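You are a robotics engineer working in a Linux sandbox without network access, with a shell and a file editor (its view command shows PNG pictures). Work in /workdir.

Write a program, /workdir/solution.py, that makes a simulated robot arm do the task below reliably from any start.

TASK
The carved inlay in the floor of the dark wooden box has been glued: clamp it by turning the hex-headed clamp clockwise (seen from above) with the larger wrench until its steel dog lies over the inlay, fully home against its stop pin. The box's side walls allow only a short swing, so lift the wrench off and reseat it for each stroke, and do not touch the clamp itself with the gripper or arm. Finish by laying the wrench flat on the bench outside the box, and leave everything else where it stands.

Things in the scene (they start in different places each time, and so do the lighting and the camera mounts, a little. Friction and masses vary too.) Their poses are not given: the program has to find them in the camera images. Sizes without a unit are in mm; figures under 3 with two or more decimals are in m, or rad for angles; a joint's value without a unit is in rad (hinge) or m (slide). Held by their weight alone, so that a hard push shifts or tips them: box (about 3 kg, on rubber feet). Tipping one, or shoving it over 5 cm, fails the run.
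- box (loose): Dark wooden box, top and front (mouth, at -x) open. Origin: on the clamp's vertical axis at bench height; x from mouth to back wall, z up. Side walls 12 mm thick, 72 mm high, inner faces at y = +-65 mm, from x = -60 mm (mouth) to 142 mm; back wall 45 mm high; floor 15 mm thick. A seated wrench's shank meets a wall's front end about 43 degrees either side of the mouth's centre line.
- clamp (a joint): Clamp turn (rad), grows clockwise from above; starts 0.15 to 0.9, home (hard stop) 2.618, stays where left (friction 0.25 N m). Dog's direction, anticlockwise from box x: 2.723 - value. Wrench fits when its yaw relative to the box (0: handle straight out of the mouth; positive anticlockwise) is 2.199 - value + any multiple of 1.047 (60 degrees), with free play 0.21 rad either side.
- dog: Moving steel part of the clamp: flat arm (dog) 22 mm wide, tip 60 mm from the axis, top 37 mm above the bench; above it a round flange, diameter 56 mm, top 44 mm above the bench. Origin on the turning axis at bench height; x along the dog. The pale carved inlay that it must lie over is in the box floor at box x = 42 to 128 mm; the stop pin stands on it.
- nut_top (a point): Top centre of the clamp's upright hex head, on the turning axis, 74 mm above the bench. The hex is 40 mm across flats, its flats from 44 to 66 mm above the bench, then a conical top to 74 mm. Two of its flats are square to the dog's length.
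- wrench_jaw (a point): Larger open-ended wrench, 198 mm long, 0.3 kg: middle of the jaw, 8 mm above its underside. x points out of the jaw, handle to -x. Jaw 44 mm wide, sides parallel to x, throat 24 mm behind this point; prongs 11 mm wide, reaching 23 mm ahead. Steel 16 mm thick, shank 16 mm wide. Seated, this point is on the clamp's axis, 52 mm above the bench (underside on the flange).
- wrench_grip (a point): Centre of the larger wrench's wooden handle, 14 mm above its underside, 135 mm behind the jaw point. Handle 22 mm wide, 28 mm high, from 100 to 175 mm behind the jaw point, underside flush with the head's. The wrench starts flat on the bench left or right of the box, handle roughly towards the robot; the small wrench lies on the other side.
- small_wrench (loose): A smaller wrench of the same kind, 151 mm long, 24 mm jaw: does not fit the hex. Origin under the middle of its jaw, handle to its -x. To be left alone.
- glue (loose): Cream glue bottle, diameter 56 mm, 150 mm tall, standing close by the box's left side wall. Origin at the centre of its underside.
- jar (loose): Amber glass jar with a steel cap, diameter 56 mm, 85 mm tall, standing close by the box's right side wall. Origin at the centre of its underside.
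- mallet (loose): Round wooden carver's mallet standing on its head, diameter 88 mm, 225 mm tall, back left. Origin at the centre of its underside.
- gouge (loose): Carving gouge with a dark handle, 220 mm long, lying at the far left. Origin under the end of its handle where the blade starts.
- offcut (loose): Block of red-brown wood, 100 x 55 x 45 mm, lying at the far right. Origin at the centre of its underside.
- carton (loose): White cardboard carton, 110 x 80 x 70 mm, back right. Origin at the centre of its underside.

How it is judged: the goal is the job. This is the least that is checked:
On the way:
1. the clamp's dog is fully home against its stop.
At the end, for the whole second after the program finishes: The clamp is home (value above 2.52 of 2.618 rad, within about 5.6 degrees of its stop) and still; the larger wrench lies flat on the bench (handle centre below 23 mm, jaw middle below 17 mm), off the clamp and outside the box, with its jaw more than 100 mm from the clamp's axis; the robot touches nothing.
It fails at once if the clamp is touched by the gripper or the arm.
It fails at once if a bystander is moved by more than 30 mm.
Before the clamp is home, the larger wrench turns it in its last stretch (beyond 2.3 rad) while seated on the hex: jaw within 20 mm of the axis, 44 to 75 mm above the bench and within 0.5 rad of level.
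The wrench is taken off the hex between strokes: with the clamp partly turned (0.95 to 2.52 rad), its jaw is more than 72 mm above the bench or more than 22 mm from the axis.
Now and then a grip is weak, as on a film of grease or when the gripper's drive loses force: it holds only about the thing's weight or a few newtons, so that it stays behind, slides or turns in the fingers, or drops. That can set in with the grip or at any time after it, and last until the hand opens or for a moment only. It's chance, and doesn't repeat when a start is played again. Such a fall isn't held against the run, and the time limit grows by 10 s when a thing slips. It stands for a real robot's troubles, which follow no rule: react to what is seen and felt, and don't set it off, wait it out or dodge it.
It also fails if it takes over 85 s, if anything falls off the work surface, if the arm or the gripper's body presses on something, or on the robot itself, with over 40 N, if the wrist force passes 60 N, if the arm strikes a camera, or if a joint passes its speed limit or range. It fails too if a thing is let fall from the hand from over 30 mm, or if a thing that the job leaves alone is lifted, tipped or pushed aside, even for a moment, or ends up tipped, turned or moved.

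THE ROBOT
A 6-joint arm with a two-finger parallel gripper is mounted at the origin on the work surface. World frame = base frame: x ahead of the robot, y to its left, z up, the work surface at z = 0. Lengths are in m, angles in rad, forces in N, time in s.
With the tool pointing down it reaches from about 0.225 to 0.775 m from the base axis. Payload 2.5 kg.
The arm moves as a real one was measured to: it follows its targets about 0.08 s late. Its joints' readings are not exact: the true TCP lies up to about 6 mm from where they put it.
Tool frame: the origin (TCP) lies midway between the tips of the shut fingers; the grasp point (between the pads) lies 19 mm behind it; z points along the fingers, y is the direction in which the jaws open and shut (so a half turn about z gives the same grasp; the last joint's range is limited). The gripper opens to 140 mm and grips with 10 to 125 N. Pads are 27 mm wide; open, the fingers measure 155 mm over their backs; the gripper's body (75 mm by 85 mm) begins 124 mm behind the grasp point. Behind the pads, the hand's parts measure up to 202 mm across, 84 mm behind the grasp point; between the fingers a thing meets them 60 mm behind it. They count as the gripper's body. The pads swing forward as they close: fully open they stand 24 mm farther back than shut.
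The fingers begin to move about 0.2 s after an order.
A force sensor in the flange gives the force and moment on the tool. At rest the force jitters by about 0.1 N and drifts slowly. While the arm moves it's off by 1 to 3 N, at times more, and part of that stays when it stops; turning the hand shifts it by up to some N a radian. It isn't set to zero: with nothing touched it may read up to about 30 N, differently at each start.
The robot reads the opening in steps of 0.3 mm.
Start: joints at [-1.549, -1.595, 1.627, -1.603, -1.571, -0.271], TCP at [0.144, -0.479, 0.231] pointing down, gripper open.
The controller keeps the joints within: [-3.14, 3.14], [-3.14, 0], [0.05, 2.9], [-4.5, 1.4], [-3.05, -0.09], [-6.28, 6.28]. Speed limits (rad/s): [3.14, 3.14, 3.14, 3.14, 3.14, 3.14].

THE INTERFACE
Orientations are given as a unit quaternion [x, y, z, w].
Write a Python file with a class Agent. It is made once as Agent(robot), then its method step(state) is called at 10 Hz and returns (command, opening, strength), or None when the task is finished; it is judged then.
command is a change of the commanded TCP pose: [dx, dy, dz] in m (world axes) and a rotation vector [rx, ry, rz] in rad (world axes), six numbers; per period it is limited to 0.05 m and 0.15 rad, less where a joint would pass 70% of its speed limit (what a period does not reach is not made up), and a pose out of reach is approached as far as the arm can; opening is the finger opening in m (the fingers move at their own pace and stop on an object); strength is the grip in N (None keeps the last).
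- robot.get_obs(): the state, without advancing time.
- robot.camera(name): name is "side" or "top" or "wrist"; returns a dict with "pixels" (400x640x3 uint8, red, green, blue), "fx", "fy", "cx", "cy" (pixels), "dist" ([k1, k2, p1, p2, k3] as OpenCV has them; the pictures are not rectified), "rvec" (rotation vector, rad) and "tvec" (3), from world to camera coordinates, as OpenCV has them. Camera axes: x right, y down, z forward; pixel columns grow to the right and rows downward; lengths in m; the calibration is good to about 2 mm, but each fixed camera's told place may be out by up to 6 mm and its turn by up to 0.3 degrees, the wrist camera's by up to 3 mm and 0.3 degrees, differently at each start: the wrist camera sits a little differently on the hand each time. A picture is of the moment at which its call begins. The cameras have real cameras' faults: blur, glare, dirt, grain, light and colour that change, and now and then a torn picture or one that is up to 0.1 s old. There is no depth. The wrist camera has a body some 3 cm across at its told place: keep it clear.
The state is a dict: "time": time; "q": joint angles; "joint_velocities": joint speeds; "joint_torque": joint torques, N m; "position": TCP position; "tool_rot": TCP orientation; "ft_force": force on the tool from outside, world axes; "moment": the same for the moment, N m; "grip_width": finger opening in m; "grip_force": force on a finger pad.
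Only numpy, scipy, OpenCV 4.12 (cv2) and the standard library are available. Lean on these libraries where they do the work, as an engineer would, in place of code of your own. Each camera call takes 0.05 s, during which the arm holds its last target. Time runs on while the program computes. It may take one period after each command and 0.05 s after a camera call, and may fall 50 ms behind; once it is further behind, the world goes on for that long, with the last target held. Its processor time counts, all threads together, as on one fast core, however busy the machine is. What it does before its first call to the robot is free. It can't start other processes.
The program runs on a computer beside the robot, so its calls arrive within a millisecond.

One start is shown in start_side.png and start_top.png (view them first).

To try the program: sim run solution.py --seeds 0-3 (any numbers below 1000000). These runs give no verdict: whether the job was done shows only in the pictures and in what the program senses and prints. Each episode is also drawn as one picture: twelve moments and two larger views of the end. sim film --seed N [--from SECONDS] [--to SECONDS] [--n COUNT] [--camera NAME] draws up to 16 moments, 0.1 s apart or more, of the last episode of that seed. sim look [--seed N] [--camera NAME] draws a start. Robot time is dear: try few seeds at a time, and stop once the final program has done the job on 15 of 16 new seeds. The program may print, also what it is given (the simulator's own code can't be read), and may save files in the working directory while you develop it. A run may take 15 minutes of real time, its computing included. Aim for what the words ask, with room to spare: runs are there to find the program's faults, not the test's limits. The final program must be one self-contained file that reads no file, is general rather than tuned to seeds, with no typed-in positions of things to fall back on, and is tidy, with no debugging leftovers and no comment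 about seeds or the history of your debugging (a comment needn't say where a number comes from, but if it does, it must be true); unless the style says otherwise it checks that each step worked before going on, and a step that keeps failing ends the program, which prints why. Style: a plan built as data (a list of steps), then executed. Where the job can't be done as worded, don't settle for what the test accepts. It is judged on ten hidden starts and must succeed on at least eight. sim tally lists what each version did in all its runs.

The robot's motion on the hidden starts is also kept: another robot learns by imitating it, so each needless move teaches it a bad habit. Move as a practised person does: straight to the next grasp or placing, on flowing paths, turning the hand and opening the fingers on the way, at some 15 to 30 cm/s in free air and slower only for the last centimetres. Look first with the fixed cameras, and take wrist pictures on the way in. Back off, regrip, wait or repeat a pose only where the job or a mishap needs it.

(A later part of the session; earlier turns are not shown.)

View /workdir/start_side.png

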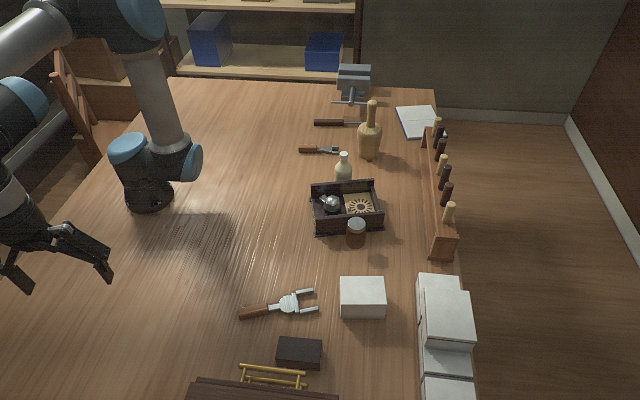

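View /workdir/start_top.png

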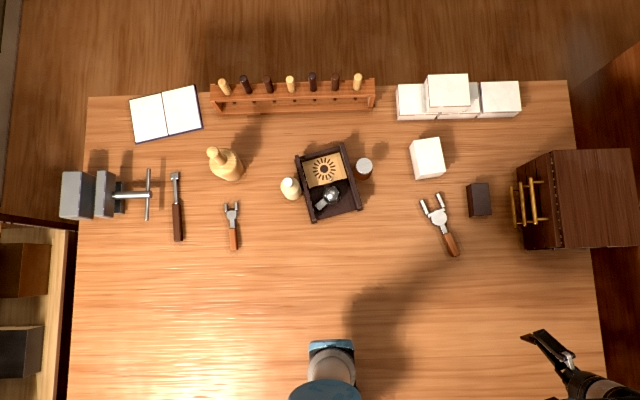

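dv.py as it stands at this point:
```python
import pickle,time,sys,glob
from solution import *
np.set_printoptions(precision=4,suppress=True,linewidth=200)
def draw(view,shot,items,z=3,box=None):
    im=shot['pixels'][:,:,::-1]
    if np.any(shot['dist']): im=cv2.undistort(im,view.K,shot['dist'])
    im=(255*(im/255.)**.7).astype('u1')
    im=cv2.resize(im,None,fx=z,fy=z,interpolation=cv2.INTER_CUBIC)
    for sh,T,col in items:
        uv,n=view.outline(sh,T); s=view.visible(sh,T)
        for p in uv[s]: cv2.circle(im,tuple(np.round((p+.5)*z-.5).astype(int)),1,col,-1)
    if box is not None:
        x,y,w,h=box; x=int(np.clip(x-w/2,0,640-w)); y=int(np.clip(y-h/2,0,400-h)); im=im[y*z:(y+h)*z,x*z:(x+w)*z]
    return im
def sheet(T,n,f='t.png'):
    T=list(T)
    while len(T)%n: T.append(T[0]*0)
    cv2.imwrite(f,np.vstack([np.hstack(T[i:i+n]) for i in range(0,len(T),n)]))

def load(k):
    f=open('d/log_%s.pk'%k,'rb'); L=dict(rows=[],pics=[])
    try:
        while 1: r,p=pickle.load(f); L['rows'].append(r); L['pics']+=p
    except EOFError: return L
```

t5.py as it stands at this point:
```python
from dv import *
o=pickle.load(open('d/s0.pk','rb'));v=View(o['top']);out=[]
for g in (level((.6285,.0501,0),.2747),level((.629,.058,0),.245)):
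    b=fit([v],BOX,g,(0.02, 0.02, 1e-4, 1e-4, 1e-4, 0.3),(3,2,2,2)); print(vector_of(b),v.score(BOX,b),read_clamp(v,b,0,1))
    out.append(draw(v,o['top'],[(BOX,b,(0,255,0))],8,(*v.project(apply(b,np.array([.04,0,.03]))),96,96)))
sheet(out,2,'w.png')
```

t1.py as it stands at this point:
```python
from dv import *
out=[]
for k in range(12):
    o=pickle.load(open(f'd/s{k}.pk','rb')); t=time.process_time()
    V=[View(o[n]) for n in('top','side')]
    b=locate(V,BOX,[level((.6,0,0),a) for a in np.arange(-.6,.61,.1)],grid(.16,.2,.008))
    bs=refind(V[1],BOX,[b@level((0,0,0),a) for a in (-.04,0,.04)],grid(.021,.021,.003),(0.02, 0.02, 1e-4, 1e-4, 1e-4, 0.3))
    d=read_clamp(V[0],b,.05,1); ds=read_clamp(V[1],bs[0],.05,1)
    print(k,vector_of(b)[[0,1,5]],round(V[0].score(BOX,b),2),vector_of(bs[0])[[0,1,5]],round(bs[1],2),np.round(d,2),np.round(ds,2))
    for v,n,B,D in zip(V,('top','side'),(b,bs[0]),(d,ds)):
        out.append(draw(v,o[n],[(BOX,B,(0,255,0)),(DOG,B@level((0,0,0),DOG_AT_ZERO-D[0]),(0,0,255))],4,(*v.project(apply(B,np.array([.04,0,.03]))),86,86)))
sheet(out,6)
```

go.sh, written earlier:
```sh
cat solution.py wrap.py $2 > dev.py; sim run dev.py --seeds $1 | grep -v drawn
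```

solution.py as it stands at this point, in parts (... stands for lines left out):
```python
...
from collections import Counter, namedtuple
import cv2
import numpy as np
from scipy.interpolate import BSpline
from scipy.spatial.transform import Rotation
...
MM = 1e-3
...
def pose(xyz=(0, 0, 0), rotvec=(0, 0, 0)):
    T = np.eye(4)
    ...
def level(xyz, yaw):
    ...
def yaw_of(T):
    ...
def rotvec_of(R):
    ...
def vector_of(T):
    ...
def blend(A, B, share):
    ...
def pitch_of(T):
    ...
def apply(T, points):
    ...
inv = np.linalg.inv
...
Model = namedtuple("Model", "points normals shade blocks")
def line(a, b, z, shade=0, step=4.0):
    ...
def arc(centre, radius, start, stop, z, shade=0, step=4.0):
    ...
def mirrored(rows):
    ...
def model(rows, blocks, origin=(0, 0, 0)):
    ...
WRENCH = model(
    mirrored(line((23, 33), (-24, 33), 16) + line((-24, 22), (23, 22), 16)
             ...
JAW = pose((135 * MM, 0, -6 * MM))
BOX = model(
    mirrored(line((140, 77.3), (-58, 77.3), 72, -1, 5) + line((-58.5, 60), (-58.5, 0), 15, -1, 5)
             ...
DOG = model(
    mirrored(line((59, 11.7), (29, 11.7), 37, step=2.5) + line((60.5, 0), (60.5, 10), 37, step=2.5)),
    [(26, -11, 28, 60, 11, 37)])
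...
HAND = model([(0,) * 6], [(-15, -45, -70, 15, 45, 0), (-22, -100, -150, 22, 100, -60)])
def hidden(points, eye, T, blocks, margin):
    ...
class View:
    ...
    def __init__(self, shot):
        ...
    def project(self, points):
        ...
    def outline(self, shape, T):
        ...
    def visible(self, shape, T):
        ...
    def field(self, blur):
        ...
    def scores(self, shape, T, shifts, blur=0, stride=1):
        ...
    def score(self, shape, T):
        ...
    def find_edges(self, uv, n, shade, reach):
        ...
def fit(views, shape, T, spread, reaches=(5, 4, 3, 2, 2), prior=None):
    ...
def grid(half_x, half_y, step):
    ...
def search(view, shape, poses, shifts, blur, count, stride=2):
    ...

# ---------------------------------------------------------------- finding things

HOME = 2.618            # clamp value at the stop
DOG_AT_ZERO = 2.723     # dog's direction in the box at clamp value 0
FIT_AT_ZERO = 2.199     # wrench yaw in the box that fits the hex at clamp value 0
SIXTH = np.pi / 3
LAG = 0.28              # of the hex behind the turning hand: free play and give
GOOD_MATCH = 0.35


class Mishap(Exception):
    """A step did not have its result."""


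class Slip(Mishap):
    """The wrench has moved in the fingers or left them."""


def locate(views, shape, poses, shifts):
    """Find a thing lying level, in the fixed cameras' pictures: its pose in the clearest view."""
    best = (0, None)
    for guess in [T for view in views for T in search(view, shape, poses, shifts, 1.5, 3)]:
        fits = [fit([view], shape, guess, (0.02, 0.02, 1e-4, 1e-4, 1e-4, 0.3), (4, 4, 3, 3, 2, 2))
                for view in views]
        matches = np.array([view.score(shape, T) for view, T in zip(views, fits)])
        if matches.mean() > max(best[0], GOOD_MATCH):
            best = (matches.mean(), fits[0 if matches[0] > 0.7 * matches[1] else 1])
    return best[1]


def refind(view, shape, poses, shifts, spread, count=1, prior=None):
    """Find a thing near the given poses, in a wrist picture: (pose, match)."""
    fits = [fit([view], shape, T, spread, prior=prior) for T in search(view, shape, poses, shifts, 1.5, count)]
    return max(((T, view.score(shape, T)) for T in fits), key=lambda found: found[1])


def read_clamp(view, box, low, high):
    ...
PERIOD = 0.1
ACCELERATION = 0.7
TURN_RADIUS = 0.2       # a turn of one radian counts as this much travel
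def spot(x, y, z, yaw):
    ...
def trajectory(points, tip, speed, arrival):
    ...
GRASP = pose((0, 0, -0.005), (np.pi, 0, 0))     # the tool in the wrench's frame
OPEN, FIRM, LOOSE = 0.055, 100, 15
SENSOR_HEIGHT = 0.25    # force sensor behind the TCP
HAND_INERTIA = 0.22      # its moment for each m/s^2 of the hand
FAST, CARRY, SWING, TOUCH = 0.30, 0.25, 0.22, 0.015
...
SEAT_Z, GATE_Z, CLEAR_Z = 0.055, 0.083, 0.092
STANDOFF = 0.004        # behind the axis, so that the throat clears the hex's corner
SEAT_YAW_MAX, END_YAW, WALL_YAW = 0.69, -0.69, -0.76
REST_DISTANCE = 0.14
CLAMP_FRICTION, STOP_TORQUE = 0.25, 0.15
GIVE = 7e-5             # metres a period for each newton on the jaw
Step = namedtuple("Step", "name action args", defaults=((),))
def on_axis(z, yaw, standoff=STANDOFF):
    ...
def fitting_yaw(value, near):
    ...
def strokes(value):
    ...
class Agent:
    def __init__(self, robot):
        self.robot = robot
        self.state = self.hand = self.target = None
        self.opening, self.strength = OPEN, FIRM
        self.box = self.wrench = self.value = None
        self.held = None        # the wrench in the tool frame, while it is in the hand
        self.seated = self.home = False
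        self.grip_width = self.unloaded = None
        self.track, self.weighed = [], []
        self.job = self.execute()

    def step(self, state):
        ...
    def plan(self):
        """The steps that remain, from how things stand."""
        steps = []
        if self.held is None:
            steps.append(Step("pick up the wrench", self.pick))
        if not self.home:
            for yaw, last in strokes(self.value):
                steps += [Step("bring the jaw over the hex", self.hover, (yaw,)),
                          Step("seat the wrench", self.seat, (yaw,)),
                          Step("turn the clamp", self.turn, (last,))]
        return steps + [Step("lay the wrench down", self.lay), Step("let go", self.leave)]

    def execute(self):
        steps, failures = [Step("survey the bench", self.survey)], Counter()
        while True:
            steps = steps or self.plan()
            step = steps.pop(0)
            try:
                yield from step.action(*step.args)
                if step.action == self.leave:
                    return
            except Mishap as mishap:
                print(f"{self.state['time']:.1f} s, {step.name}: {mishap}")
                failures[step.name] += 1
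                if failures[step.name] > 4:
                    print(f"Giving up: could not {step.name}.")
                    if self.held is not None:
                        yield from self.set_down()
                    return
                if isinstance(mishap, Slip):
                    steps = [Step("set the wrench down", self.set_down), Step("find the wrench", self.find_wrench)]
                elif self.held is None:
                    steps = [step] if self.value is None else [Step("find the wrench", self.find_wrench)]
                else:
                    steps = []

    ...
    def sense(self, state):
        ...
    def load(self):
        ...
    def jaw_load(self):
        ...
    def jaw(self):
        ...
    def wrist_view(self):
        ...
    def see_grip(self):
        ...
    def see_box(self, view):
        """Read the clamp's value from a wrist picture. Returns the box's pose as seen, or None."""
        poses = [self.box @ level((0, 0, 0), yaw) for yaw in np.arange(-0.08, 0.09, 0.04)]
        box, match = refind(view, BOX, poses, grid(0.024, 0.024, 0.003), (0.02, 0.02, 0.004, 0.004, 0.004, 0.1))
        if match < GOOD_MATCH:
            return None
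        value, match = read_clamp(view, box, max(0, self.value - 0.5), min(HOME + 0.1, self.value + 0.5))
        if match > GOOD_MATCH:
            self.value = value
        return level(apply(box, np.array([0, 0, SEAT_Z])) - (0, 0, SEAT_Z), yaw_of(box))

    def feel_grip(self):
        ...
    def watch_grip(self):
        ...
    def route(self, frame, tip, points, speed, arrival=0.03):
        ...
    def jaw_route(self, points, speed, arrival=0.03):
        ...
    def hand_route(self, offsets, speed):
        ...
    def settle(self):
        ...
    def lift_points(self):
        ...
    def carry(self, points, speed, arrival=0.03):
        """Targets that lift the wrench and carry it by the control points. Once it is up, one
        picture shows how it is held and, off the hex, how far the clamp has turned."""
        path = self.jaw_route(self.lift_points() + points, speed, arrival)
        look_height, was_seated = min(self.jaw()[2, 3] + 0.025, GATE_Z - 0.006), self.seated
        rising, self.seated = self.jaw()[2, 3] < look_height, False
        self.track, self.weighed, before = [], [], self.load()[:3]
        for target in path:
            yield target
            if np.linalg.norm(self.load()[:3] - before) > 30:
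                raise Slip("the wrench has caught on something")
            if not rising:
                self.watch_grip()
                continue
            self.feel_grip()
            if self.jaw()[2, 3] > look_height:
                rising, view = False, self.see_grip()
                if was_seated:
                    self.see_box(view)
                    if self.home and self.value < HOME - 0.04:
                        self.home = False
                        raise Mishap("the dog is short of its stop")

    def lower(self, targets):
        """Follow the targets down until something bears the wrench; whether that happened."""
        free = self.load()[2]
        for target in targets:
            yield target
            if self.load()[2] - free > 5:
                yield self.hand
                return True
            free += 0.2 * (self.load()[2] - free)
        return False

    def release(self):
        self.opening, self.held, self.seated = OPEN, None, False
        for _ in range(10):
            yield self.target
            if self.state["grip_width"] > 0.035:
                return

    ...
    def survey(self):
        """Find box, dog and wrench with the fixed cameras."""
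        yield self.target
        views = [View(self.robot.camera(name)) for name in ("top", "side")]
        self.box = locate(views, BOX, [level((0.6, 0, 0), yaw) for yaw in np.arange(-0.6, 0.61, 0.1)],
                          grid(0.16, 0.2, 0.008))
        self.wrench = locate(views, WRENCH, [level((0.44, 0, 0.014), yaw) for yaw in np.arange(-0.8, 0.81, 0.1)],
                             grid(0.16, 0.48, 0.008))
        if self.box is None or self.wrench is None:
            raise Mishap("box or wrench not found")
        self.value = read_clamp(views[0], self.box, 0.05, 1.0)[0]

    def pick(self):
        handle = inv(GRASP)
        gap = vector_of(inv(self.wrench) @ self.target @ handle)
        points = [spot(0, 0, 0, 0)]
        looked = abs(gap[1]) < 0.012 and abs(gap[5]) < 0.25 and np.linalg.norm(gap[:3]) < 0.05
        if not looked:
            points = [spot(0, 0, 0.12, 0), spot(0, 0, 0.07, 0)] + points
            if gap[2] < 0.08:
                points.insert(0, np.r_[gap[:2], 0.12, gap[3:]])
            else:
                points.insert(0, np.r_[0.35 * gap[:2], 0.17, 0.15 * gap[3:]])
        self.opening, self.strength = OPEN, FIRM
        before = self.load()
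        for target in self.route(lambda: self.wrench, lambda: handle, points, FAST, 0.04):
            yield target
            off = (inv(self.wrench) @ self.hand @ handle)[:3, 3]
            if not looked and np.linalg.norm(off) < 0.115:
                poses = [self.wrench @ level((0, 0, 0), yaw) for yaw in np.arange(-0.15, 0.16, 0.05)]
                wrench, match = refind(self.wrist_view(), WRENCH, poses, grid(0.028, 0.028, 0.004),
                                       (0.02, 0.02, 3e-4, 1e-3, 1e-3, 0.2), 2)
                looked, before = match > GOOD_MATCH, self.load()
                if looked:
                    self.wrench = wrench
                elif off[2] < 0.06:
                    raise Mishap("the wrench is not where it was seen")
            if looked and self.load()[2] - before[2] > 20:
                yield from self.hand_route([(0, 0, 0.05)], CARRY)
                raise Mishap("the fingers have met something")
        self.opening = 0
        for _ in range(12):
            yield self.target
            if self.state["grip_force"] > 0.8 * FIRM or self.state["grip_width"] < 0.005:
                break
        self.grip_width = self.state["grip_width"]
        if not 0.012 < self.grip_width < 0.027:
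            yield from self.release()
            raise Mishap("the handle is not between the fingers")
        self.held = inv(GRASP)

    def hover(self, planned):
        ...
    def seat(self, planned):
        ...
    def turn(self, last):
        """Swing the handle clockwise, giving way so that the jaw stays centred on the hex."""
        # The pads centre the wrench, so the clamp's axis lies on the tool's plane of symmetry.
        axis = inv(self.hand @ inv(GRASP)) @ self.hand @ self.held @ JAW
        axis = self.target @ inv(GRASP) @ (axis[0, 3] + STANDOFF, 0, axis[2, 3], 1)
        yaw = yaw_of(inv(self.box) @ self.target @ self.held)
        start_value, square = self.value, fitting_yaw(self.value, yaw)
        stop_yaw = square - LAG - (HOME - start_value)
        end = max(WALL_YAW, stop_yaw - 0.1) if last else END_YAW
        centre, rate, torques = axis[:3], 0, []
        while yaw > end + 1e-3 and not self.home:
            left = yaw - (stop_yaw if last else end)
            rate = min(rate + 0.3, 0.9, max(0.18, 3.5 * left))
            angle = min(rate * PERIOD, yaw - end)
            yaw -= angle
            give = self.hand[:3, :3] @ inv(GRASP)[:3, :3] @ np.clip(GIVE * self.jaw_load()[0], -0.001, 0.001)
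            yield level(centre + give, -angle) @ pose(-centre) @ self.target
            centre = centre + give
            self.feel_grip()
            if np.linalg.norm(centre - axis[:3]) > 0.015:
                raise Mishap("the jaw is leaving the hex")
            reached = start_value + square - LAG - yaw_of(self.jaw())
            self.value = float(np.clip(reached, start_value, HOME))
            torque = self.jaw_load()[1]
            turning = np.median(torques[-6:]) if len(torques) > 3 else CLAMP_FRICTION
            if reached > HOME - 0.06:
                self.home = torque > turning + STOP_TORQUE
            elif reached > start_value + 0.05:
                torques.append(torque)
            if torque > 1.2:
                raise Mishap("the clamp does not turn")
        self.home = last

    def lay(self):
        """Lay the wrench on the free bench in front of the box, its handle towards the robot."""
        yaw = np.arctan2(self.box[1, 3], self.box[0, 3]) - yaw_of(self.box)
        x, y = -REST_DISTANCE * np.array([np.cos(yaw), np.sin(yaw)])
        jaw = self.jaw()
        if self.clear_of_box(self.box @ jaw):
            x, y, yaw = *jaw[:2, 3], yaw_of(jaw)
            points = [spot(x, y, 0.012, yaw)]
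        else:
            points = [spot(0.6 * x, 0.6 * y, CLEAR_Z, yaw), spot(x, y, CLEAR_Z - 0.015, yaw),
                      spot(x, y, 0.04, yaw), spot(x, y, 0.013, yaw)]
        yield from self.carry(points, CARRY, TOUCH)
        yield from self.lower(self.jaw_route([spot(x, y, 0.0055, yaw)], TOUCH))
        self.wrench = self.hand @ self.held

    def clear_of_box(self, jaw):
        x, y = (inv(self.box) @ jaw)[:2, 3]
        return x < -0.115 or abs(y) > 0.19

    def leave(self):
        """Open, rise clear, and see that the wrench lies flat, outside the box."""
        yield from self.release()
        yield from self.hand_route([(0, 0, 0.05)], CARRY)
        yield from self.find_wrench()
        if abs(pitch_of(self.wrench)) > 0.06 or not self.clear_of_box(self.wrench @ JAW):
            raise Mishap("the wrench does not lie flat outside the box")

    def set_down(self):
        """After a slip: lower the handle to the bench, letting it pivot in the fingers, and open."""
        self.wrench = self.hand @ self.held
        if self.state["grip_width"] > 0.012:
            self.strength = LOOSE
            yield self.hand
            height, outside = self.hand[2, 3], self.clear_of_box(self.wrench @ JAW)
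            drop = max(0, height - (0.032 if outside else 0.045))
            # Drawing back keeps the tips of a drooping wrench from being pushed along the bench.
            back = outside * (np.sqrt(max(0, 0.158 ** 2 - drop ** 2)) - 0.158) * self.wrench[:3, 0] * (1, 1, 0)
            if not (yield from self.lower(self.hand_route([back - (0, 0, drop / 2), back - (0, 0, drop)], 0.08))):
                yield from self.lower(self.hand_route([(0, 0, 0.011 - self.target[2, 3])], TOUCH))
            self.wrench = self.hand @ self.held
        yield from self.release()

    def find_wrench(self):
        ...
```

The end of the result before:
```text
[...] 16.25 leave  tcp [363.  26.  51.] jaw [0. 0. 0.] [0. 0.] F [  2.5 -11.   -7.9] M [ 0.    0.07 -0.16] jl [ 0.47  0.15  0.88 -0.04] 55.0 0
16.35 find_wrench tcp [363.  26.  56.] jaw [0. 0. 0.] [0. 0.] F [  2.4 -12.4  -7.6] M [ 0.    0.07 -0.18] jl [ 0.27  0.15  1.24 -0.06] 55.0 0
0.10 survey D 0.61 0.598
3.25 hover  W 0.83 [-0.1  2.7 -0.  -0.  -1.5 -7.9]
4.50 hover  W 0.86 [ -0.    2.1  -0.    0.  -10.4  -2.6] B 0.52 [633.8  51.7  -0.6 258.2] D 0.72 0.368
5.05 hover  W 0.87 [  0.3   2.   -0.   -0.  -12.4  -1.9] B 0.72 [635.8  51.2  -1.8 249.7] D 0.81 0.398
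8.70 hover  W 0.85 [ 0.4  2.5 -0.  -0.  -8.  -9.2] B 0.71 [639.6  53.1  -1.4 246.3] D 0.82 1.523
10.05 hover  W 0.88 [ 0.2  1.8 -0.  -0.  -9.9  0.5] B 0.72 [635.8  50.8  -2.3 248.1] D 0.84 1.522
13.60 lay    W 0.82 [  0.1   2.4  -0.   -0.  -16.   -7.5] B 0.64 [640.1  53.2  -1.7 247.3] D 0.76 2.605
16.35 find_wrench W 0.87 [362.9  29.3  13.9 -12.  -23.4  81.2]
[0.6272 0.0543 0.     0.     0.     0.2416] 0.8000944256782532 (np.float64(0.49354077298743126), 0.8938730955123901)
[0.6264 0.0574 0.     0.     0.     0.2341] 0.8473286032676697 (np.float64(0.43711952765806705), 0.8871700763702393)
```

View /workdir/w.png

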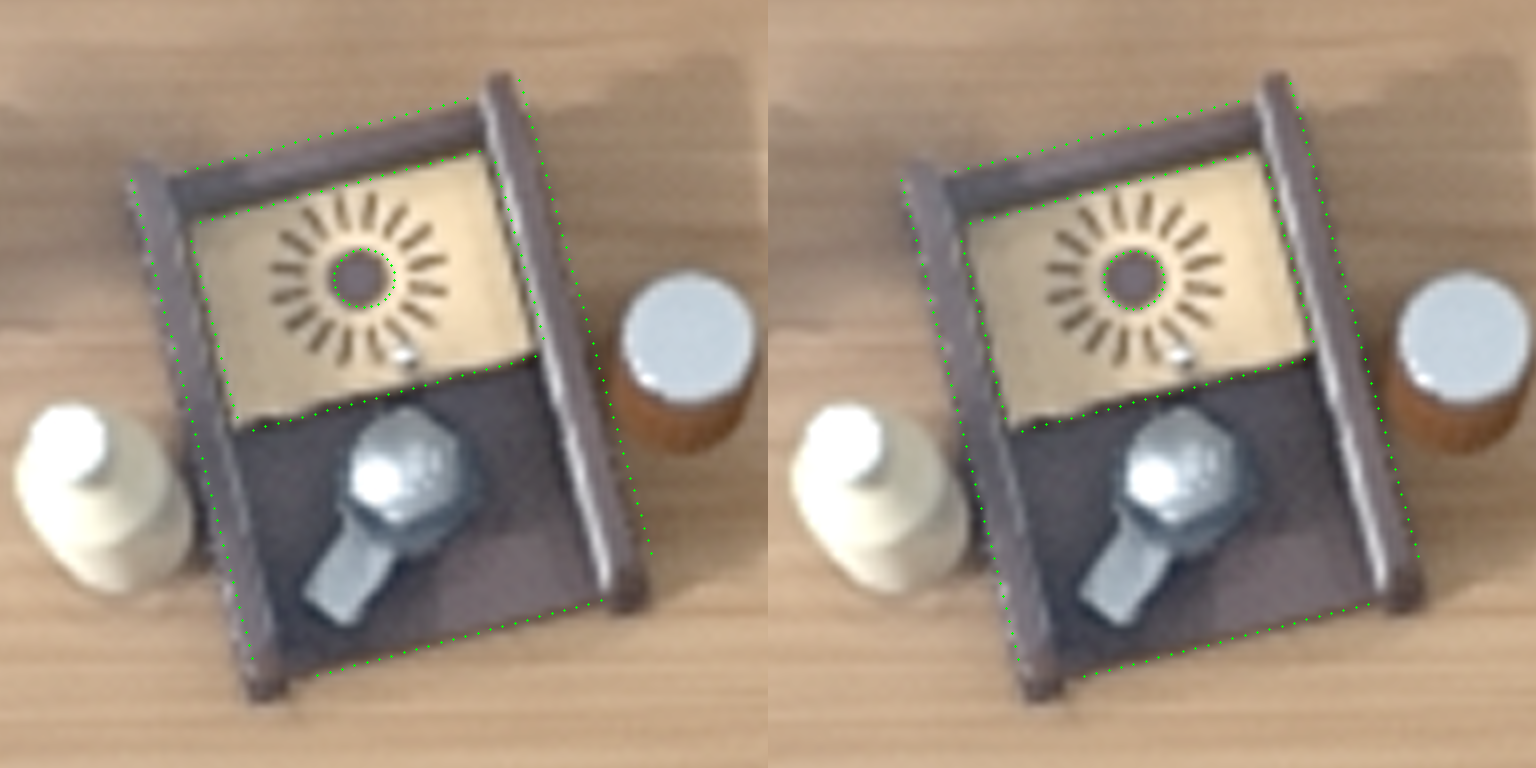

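```bash
cd /workdir; cat > t5.py <<'E'
from dv import *
np.set_printoptions(precision=1)
o=pickle.load(open('d/s0.pk','rb'));v=View(o['top']);out=[]
b=level((.6285,.0501,0),.2747); print(v.noise)
for i in range(8):
    uv,n=v.outline(BOX,b);of,s=v.find_edges(uv,n,BOX.shade,3); vis=v.visible(BOX,b)
    if i in(0,7): print(of*vis,(s*vis*10).astype(int),sep='\n')
    b=fit([v],BOX,b,(0.02, 0.02, 1e-4, 1e-4, 1e-4, 0.3),(3,)); print(vector_of(b)*1e3,v.score(BOX,b))
E
python3 t5.py
```

```text
0.09846257627010345
[-1.2 -3.  -3.  -3.  -3.  -3.  -0.6  3.   2.6  2.4  1.8  2.1  2.2  2.5  2.7  2.6  2.6  2.5  2.6  3.   3.  -2.5 -3.  -3.  -3.  -3.  -3.  -2.9 -2.7 -2.4 -2.1 -1.9 -2.  -1.9 -1.9 -1.9 -2.  -1.7 -1.3
  1.3 -0.7 -0.6 -0.5 -0.3 -0.1  0.2  0.3  0.3  0.5  0.6  0.7  0.8 -0.3 -0.1 -0.   0.   0.  -0.   0.   0.1  0.1  0.3  0.2  0.3 -1.6 -1.4 -1.1 -1.  -1.1 -1.3 -1.2 -1.2 -1.1 -1.  -0.9 -0.7  0.1  0.2
  0.3  0.3  0.3  0.2  0.3  0.4  0.5  0.5  0.5  0.5 -0.6 -0.2 -0.   0.1  0.2  0.1  0.1  0.3  0.5  0.7  1.   1.   1.   1.2  1.3  1.2 -0.8 -0.8 -0.8 -0.4  0.1  0.4  0.5  0.6  0.6  0.6  0.5  0.2  0.
 -0.2 -0.6 -0.8 -0.9 -0.8 -0.4  0.4 -1.4 -1.4  2.8  2.3  2.   2.1  2.4  2.9 -0.6 -0.7 -0.9 -1.1 -1.2 -1.2 -1.3 -1.4 -1.3 -1.3 -1.6 -2.1 -3.   3.   2.1  1.9  1.8  1.6  1.6  1.4  1.2  1.2  1.   0.9
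 -0.3 -0.4 -0.6 -0.8 -0.9 -1.  -1.1 -1.2 -1.4 -1.3 -1.4 -1.6 -0.2  0.   0.1  0.2  0.1  0.  -0.1 -0.4 -0.5 -0.5 -0.5 -0.5  0.1  0.1 -0.  -0.2 -0.4 -0.5 -0.6 -0.6 -0.8 -0.7 -0.8 -0.8 -2.2 -2.  -2.1
  1.6  1.6  1.5  1.4  1.4  1.3  1.2  1.2  1.   1.   0.8  0.7  0.7 -0.1  0.1  0.4  0.7  0.8  0.8  0.8  0.8  0.5  0.3  0.2 -0.2 -0.6 -0.9 -1.1 -1.4 -1.4 -1.5 -1.5 -1.5 -1.4 -1.1 -0.9 -0.6 -0.4]
[2 0 0 0 0 0 0 4 5 5 6 7 7 6 6 7 8 8 8 7 0 0 6 8 8 8 8 8 8 8 8 8 8 8 9 9 9 9 8 8 9 9 9 9 9 9 9 9 9 9 8 8 6 5 5 5 6 6 7 8 8 8 7 8 9 9 9 9 9 9 9 9 9 9 9 9 9 9 9 9 9 9 9 9 9 9 9 8 7 8 8 8 8 8 8 8 8 8 9
 9 9 9 9 7 8 8 8 7 6 5 4 4 4 4 3 3 4 3 4 5 5 4 2 0 0 0 9 9 9 9 9 9 5 3 1 1 1 1 2 3 3 2 2 3 0 9 9 9 9 9 9 9 8 8 8 8 7 7 7 7 8 8 8 8 8 8 8 8 8 9 9 9 9 9 9 9 9 9 9 9 9 9 9 9 9 9 9 9 9 9 9 9 8 9 9 9 9 9
 9 9 8 8 8 9 9 9 9 9 9 9 9 9 9 9 9 9 9 9 9 9 9 9 9 9 9 9 9 9 9 9 9 9 9]
[628.3  50.6   0.    0.    0.  271.8] 0.7237011790275574
[628.1  51.2   0.    0.    0.  267.7] 0.7364386916160583
[627.8  52.1   0.    0.    0.  260.4] 0.7478116154670715
[627.4  53.4   0.    0.    0.  251.6] 0.7803983092308044
[627.1  54.3   0.    0.    0.  246.3] 0.8040089011192322
[626.9  55.3   0.    0.    0.  241.2] 0.8238911628723145
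[626.7  55.8   0.    0.    0.  238.5] 0.8344528079032898
[-1.5 -2.2 -3.   3.   2.9  2.8  3.  -1.1  2.   1.8  0.7  1.   1.1  1.3  1.5  1.4  1.4  1.2  1.2  1.3 -1.7 -3.  -3.  -3.   3.   2.7  2.5  2.5  2.8 -3.  -3.  -3.  -3.  -1.  -0.7 -0.5 -0.3 -0.3 -1.1
 -1.7  0.1 -0.1 -0.1 -0.1 -0.   0.1  0.3  0.4  0.5  0.5  0.6  0.6 -0.2 -0.1 -0.1 -0.1 -0.1 -0.3 -0.2 -0.3 -0.3 -0.2 -0.3 -0.3 -1.  -1.  -0.8 -0.6 -0.6 -0.8 -1.  -1.1 -1.  -1.  -0.9 -0.9  0.2  0.3
  0.2  0.2  0.   0.   0.1  0.1  0.1  0.1  0.   0.  -1.2 -0.9 -0.7 -0.6 -0.5 -0.7 -0.7 -0.6 -0.6 -0.4 -0.2 -0.1 -0.2 -0.1 -0.  -0.  -0.4 -0.4 -0.1  0.4  0.9  1.   1.3  1.3  1.5  1.4  1.2  1.1  1.
  0.7  0.4  0.4  0.4  0.6  1.5  3.   3.   3.   3.  -0.4  3.  -0.2 -2.7  1.5  1.4  1.2  1.1  1.   1.   1.1  1.   1.2  1.2  1.1  0.8  0.1  1.7  1.3  1.3  1.1  1.2  1.1  1.   0.9  0.9  0.7  0.7  0.7
 -0.2 -0.2 -0.4 -0.5 -0.6 -0.6 -0.7 -0.7 -0.8 -0.7 -0.7 -1.  -0.6 -0.5 -0.4 -0.4 -0.4 -0.5 -0.7 -0.8 -0.7 -0.7 -0.6 -0.7  0.2  0.2  0.1  0.1 -0.  -0.1 -0.2 -0.1 -0.2 -0.2 -0.1 -0.2 -1.5 -1.5 -1.5
 -1.6 -1.7 -1.7 -1.6 -1.6 -1.5 -1.5 -1.5 -1.6 -1.7 -1.6  2.   2.  -0.   0.   0.1  0.1  0.  -0.  -0.1 -0.1 -0.1 -0.2 -0.2 -0.2 -0.4 -0.6 -0.6 -0.7 -0.7 -0.6 -0.6 -0.6 -0.5 -0.3 -0.3 -0.2 -0.1]
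[2 3 0 2 3 2 2 0 5 6 6 7 7 6 6 7 8 8 8 8 0 0 0 0 9 9 9 9 9 0 0 0 0 7 7 7 7 7 7 8 9 9 9 9 9 9 9 9 9 9 9 9 6 5 5 5 6 6 7 8 8 8 8 8 9 9 9 9 9 9 9 9 9 9 9 9 9 9 9 9 9 9 9 9 9 9 9 8 6 7 8 8 8 8 8 8 8 8 8
 9 9 9 9 8 8 8 8 7 6 5 4 4 4 4 3 4 4 3 4 5 5 3 1 0 0 0 0 0 0 0 0 6 4 2 1 1 1 2 2 3 3 2 2 4 9 9 9 9 9 9 9 8 8 8 8 8 7 7 7 7 8 8 8 8 8 8 8 8 9 9 9 9 9 9 9 9 9 9 9 9 9 9 9 9 9 9 9 9 9 9 9 9 9 9 9 9 9 9
 9 9 9 9 9 9 9 9 9 9 9 9 9 9 9 9 9 9 9 9 9 9 9 9 9 9 9 9 9 9 9 9 9 9 9]
[626.7  56.    0.    0.    0.  239.7] 0.8410440683364868
```

```bash
cd /workdir; cat > ed.py <<'E'
class Ed:
    def __init__(s,f='/workdir/solution.py'): s.f=f; s.s=open(f).read()
    def rep(s,a,b):
        assert a in s.s,a
        s.s=s.s.replace(a,b)
    def between(s,a,b,new):
        i=s.s.index(a); j=s.s.index(b,i); s.s=s.s[:i]+new+s.s[j:]
    def save(s): open(s.f,'w').write(s.s)
E
python3 - <<'E'
from ed import Ed
e=Ed(); rep=e.rep; between=e.between
between("def locate","def refind",'''def turned(T, half, step):
    """Pose T turned about its z axis by up to `half` either way."""
    return [T @ level((0, 0, 0), yaw) for yaw in np.arange(-half, half + 1e-6, step)]


def locate(views, shape, poses, shifts):
    """Find a thing lying level, in the fixed cameras' pictures: its pose in the first view, unless
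    the second is much clearer. None if it is not seen."""
    lying = (0.02, 0.02, 1e-4, 1e-4, 1e-4, 0.3)
    found = []
    for guess in [T for view in views for T in search(view, shape, poses, shifts, 1.5, 3)]:
        fits = [fit([view], shape, guess, lying, (4, 3, 2)) for view in views]
        found.append((fits, [view.score(shape, T) for view, T in zip(views, fits)]))
    fits, matches = max(found, key=lambda candidate: sum(candidate[1]))
    i = 0 if matches[0] > 0.7 * matches[1] else 1
    guess = search(views[i], shape, turned(fits[i], 0.1, 0.02), grid(0.014, 0.014, 0.002), 0.5, 1, stride=1)[0]
    T = fit([views[i]], shape, guess, lying, (2, 1.5, 1.5))
    return T if views[i].score(shape, T) > GOOD_MATCH else None


''')
between("        self.box = locate(","        if self.box is None or",'''        self.box = locate(views, BOX, turned(pose((0.6, 0, 0)), 0.6, 0.1), grid(0.16, 0.2, 0.008))
        self.wrench = locate(views, WRENCH, turned(pose((0.44, 0, 0.014)), 0.8, 0.1), grid(0.16, 0.48, 0.008))
''')
between("        poses = [self.box @ level","        if match < GOOD_MATCH",'''        box, match = refind(view, BOX, turned(self.box, 0.08, 0.04), grid(0.024, 0.024, 0.003),
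                            (0.02, 0.02, 0.004, 0.004, 0.004, 0.1))
''')
between("                poses = [self.wrench @ level","                looked, before",'''                wrench, match = refind(self.wrist_view(), WRENCH, turned(self.wrench, 0.15, 0.05),
                                       grid(0.028, 0.028, 0.004), (0.02, 0.02, 3e-4, 1e-3, 1e-3, 0.2), 2)
''')
rep("LAG = 0.28 ","LAG = 0.30 ")
rep("look_height, was_seated = min(self.jaw()[2, 3] + 0.025, GATE_Z - 0.006), self.seated","look_height = min(self.jaw()[2, 3] + 0.025, GATE_Z - 0.006)")
rep('''                if was_seated:
                    self.see_box(view)
                    if self.home and self.value < HOME - 0.04:
''','''                if np.linalg.norm(self.jaw()[:2, 3]) < 0.1:
                    self.see_box(view)
                    if self.home and self.value < HOME - (0.07 if self.stop_felt else 0.035):
''')
rep("self.seated = self.home = False","self.seated = self.stop_felt = self.home = False")
rep("        centre, rate, torques = axis[:3], 0, []\n        while yaw > end + 1e-3 and not self.home:","        centre, rate, torques, self.stop_felt = axis[:3], 0, [], False\n        while yaw > end + 1e-3 and not self.stop_felt:")
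rep("self.value = float(np.clip(reached, start_value, HOME))","self.value = max(start_value, min(reached, HOME - 0.05))")
rep("self.home = torque > turning","self.stop_felt = torque > turning")
rep("        self.home = last\n","        self.home = last\n        if self.stop_felt:\n            self.value = HOME\n")
between("    def lower(self","    def release",'''    def lower(self, targets, moment=np.inf):
        """Follow the targets down until something bears the wrench; whether that happened."""
        loads = [self.load()]
        for target in targets:
            yield target
            change = self.load() - np.median(loads[-5:], axis=0)
            if change[2] > 4.5 or abs(change[4]) > moment:
                yield self.hand
                return True
            loads.append(self.load())
        return False

''')
rep("self.lower(self.jaw_route([spot(x, y, 0.0055, yaw)], TOUCH))","self.lower(self.jaw_route([spot(x, y, 0.0055, yaw)], TOUCH), 0.15)")
rep("spot(x, y, 0.013, yaw)]","spot(x, y, 0.016, yaw)]")
rep("[spot(x, y, 0.012, yaw)]","[spot(x, y, 0.016, yaw)]")
between("    def clear_of_box","    def leave",'''    def clear_of_box(self, wrench):
        x, y, _ = apply(inv(self.box) @ wrench, np.array([JAW[:3, 3], (0, 0, 0)])).T
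        return ((x < -0.115) | (abs(y) > 0.19)).all()

    def laid_down(self):
        return abs(pitch_of(self.wrench)) < 0.07 and self.clear_of_box(self.wrench)

''')
rep("self.clear_of_box(self.box @ jaw)","self.clear_of_box(self.hand @ self.held)")
rep("abs(pitch_of(self.wrench)) > 0.06 or not self.clear_of_box(self.wrench @ JAW)","not self.laid_down()")
rep("self.clear_of_box(self.wrench @ JAW)","self.clear_of_box(self.wrench)")
rep('''        if self.held is None:
            steps.append(''','''        if self.held is None:
            if self.home and self.laid_down():
                return [Step("let go", self.leave)]
            steps.append(''')
e.save()
E
python3 t1.py; sh go.sh 3-8
cat > sm.py <<'E'
import sys,glob,os
from dv import *
fs=sorted(glob.glob('d/log_*.pk'),key=os.path.getmtime)[-int(sys.argv[1]):]
for f in fs:
    k=f[6:-3];L=load(k);R=L['rows']
    T=[r for r in R if r['step']=='turn']
    lay=[r for r in R if r['step']=='lay']
    if not T or not lay: print(k);continue
    B=[f for p in L['pics'] for f in p['fits'] if f[0]=='B']; D=[f for p in L['pics'] for f in p['fits'] if f[0]=='D']
    W=[f[2] for p in L['pics'] for f in p['fits'] if f[0]=='W']
    pit=[vector_of(GRASP@r['held'])[4] for r in T if r['held'] is not None]
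    print(k,'turn z %.1f tcp %.1f up %.1f Fxy %.1f %.1f'%(np.median([r['jaw'][2] for r in T])*1e3,np.median([r['hand'][2,3] for r in T])*1e3,*[max(abs(r['jl'][i]) for r in T) for i in (2,0,1)]),
      'end yaw %.3f tq %.2f'%(lay[0]['jaw'][5],max(r['jl'][3] for r in lay[:3])),'lay z %.1f tcp %.1f'%(lay[-1]['jaw'][2]*1e3,lay[-1]['hand'][2,3]*1e3),'boxz %.1f pitch %.3f'%(T[0]['box'][2,3]*1e3,np.mean(pit)),
      'minW %.2f minB %.2f'%(min(W),min(b[2] for b in B)),'D',' '.join('%.2f(%.1f)'%(d[3],d[2]) for d in D),'np',len(L['pics']))
E
python3 sm.py 8
```

```text
0 [0.6264 0.0573 0.235 ] 0.85 [0.6356 0.0347 0.2788] 0.71 [0.44 0.89] [0.6  0.62]
1 [ 0.6439 -0.0264 -0.2221] 0.81 [ 0.6378 -0.0291 -0.2239] 0.8 [0.82 0.88] [0.84 0.33]
2 [ 0.6226 -0.0213 -0.1997] 0.76 [ 0.6212 -0.0206 -0.2009] 0.8 [0.63 0.88] [0.62 0.74]
3 [ 0.6487  0.0325 -0.1028] 0.86 [ 0.6497  0.0282 -0.0645] 0.69 [0.25 0.89] [0.37 0.56]
4 [ 0.6535 -0.0013 -0.2028] 0.87 [ 0.6565 -0.003  -0.2011] 0.6 [0.68 0.88] [0.62 0.62]
5 [ 0.6052 -0.0319  0.0386] 0.86 [ 0.6067 -0.0361  0.0438] 0.78 [0.22 0.9 ] [0.29 0.68]
6 [0.6214 0.049  0.1486] 0.84 [0.6191 0.042  0.1415] 0.82 [0.85 0.89] [0.83 0.72]
7 [ 0.6318 -0.0195 -0.0559] 0.74 [ 0.6366 -0.0155 -0.0674] 0.82 [0.93 0.84] [0.91 0.51]
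8 [ 0.6613 -0.0187  0.1203] 0.66 [ 0.6509 -0.025   0.1518] 0.84 [0.68 0.69] [0.73 0.76]
9 [ 0.6372  0.0413 -0.1294] 0.85 [ 0.6351  0.0433 -0.1344] 0.8 [0.43 0.89] [0.41 0.78]
10 [ 0.6005 -0.002  -0.2186] 0.78 [ 0.6078  0.0007 -0.2328] 0.73 [0.31 0.89] [0.27 0.73]
11 [ 0.6595 -0.0338 -0.1742] 0.85 [ 0.6586 -0.0242 -0.1776] 0.79 [0.59 0.91] [0.54 0.79]
seed 3: ran (27.87 s, 0.22 s of it while the program computed)
  peaks (forces smoothed over 0.04 s; joint_speed as a share of its limit): {'wrist_N': 22.68, 'joint_speed': 0.46}
  printed:
    KEY 231578
    18.7 s, turn the clamp: the clamp does not turn
    v0 0.23 vend 2.628 home True survey@0.0 pick@0.1 hover@4.5 seat@7.3 turn@8.0 hover@9.2 seat@11.1 turn@11.8 hover@13.8 seat@15.7 turn@16.4 hover@18.7 seat@20.7 turn@21.5 lay@22.5 leave@25.6 find_wrench@26.5
seed 4: ran (19.41 s, 0.21 s of it while the program computed)
  peaks (forces smoothed over 0.04 s; joint_speed as a share of its limit): {'wrist_N': 15.16, 'joint_speed': 0.47}
  printed:
    KEY 61723
    v0 0.68 vend 2.598 home True survey@0.0 pick@0.1 hover@4.5 seat@6.9 turn@7.6 hover@9.5 seat@11.5 turn@12.1 lay@14.4 leave@17.2 find_wrench@18.1
seed 5: ran (23.67 s, 0.22 s of it while the program computed)
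  peaks (forces smoothed over 0.04 s; joint_speed as a share of its limit): {'wrist_N': 8.79, 'joint_speed': 0.47}
  printed:
    KEY 769976
    v0 0.25 vend 2.599 home True survey@0.0 pick@0.1 hover@4.7 seat@7.4 turn@8.1 hover@9.3 seat@11.2 turn@11.9 hover@13.9 seat@15.8 turn@16.5 lay@18.7 leave@21.4 find_wrench@22.3
seed 6: ran (17.91 s, 0.21 s of it while the program computed)
  peaks (forces smoothed over 0.04 s; joint_speed as a share of its limit): {'wrist_N': 7.84, 'joint_speed': 0.45}
  printed:
    KEY 496757
    v0 0.92 vend 2.593 home True survey@0.0 pick@0.1 hover@2.9 seat@5.8 turn@6.5 hover@8.1 seat@10.1 turn@10.7 lay@12.9 leave@15.7 find_wrench@16.6
seed 7: ran (18.19 s, 0.19 s of it while the program computed)
  peaks (forces smoothed over 0.04 s; joint_speed as a share of its limit): {'wrist_N': 9.04, 'joint_speed': 0.47}
  printed:
    KEY 791845
    v0 0.43 vend 2.595 home True survey@0.0 pick@0.1 hover@2.9 seat@5.5 turn@6.2 hover@8.3 seat@10.2 turn@10.9 lay@13.1 leave@15.9 find_wrench@16.8
seed 8: ran (19.8 s, 0.2 s of it while the program computed)
  peaks (forces smoothed over 0.04 s; joint_speed as a share of its limit): {'wrist_N': 34.52, 'joint_speed': 0.46}
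  printed:
    KEY 585918
    v0 0.85 vend 2.588 home True survey@0.0 pick@0.1 hover@4.7 seat@7.5 turn@8.2 hover@9.9 seat@11.8 turn@12.5 lay@14.7 leave@17.6 find_wrench@18.4
6 run
29141 turn z 54.7 tcp 56.9 up 1.1 Fxy 1.2 4.9 end yaw -0.739 tq 0.45 lay z 8.5 tcp 10.6 boxz 0.8 pitch 0.011 minW 0.75 minB 0.78 D 0.63(0.9) 0.60(0.7) 0.60(0.9) 1.53(0.9) 1.53(0.9) 2.60(0.9) np 10
326873 turn z 56.4 tcp 55.2 up 3.8 Fxy 4.1 4.6 end yaw -0.738 tq 0.38 lay z 10.8 tcp 9.3 boxz -1.8 pitch -0.011 minW 0.78 minB 0.52 D 0.60(0.6) 0.37(0.7) 0.40(0.8) 1.52(0.8) 1.52(0.8) 2.60(0.8) np 10
496757 turn z 54.7 tcp 58.4 up 1.3 Fxy 2.0 1.7 end yaw -0.738 tq 0.27 lay z 8.1 tcp 11.8 boxz 2.3 pitch -0.012 minW 0.63 minB 0.11 D 0.92(0.9) 0.87(0.7) 0.88(0.8) 1.51(0.7) 1.53(0.7) 2.59(0.7) np 12
61723 turn z 54.6 tcp 54.7 up 1.1 Fxy 2.1 3.1 end yaw -0.753 tq 0.99 lay z 9.4 tcp 9.8 boxz -1.5 pitch 0.019 minW 0.73 minB 0.62 D 0.68(0.9) 0.73(0.8) 0.61(0.9) 1.52(0.9) 1.54(0.9) 2.60(0.8) np 10
769976 turn z 54.5 tcp 55.2 up 0.8 Fxy 3.8 2.7 end yaw -0.742 tq -0.14 lay z 9.5 tcp 10.1 boxz -0.3 pitch 0.005 minW 0.70 minB 0.33 D 0.25(0.9) 0.18(0.5) 0.18(0.3) 0.92(0.2) 0.51(0.9) 1.54(0.8) 1.55(0.9) 2.60(0.7) np 13
231578 turn z 54.7 tcp 57.4 up 0.3 Fxy 2.9 2.6 end yaw 0.306 tq 0.44 lay z 6.7 tcp 9.3 boxz 2.2 pitch -0.004 minW 0.72 minB 0.48 D 0.23(0.9) 0.26(1.0) 0.22(0.6) 0.22(0.4) 0.87(0.2) 0.48(0.9) 1.53(0.9) 1.53(1.0) 2.60(0.8) 2.63(0.7) 2.63(0.7) np 15
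585918 turn z 54.7 tcp 56.9 up 0.4 Fxy 3.4 3.4 end yaw -0.739 tq 0.36 lay z 7.3 tcp 9.2 boxz 1.6 pitch 0.003 minW 0.73 minB 0.54 D 0.85(0.9) 0.86(0.8) 0.81(0.9) 1.51(0.9) 1.53(0.9) 2.59(0.9) np 10
791845 turn z 54.7 tcp 57.5 up 0.3 Fxy 2.7 3.0 end yaw -0.739 tq 0.19 lay z 8.0 tcp 10.5 boxz 1.8 pitch -0.003 minW 0.79 minB 0.72 D 0.43(0.9) 0.33(0.6) 0.37(0.9) 1.53(0.9) 1.53(0.9) 2.60(0.8) np 10
```

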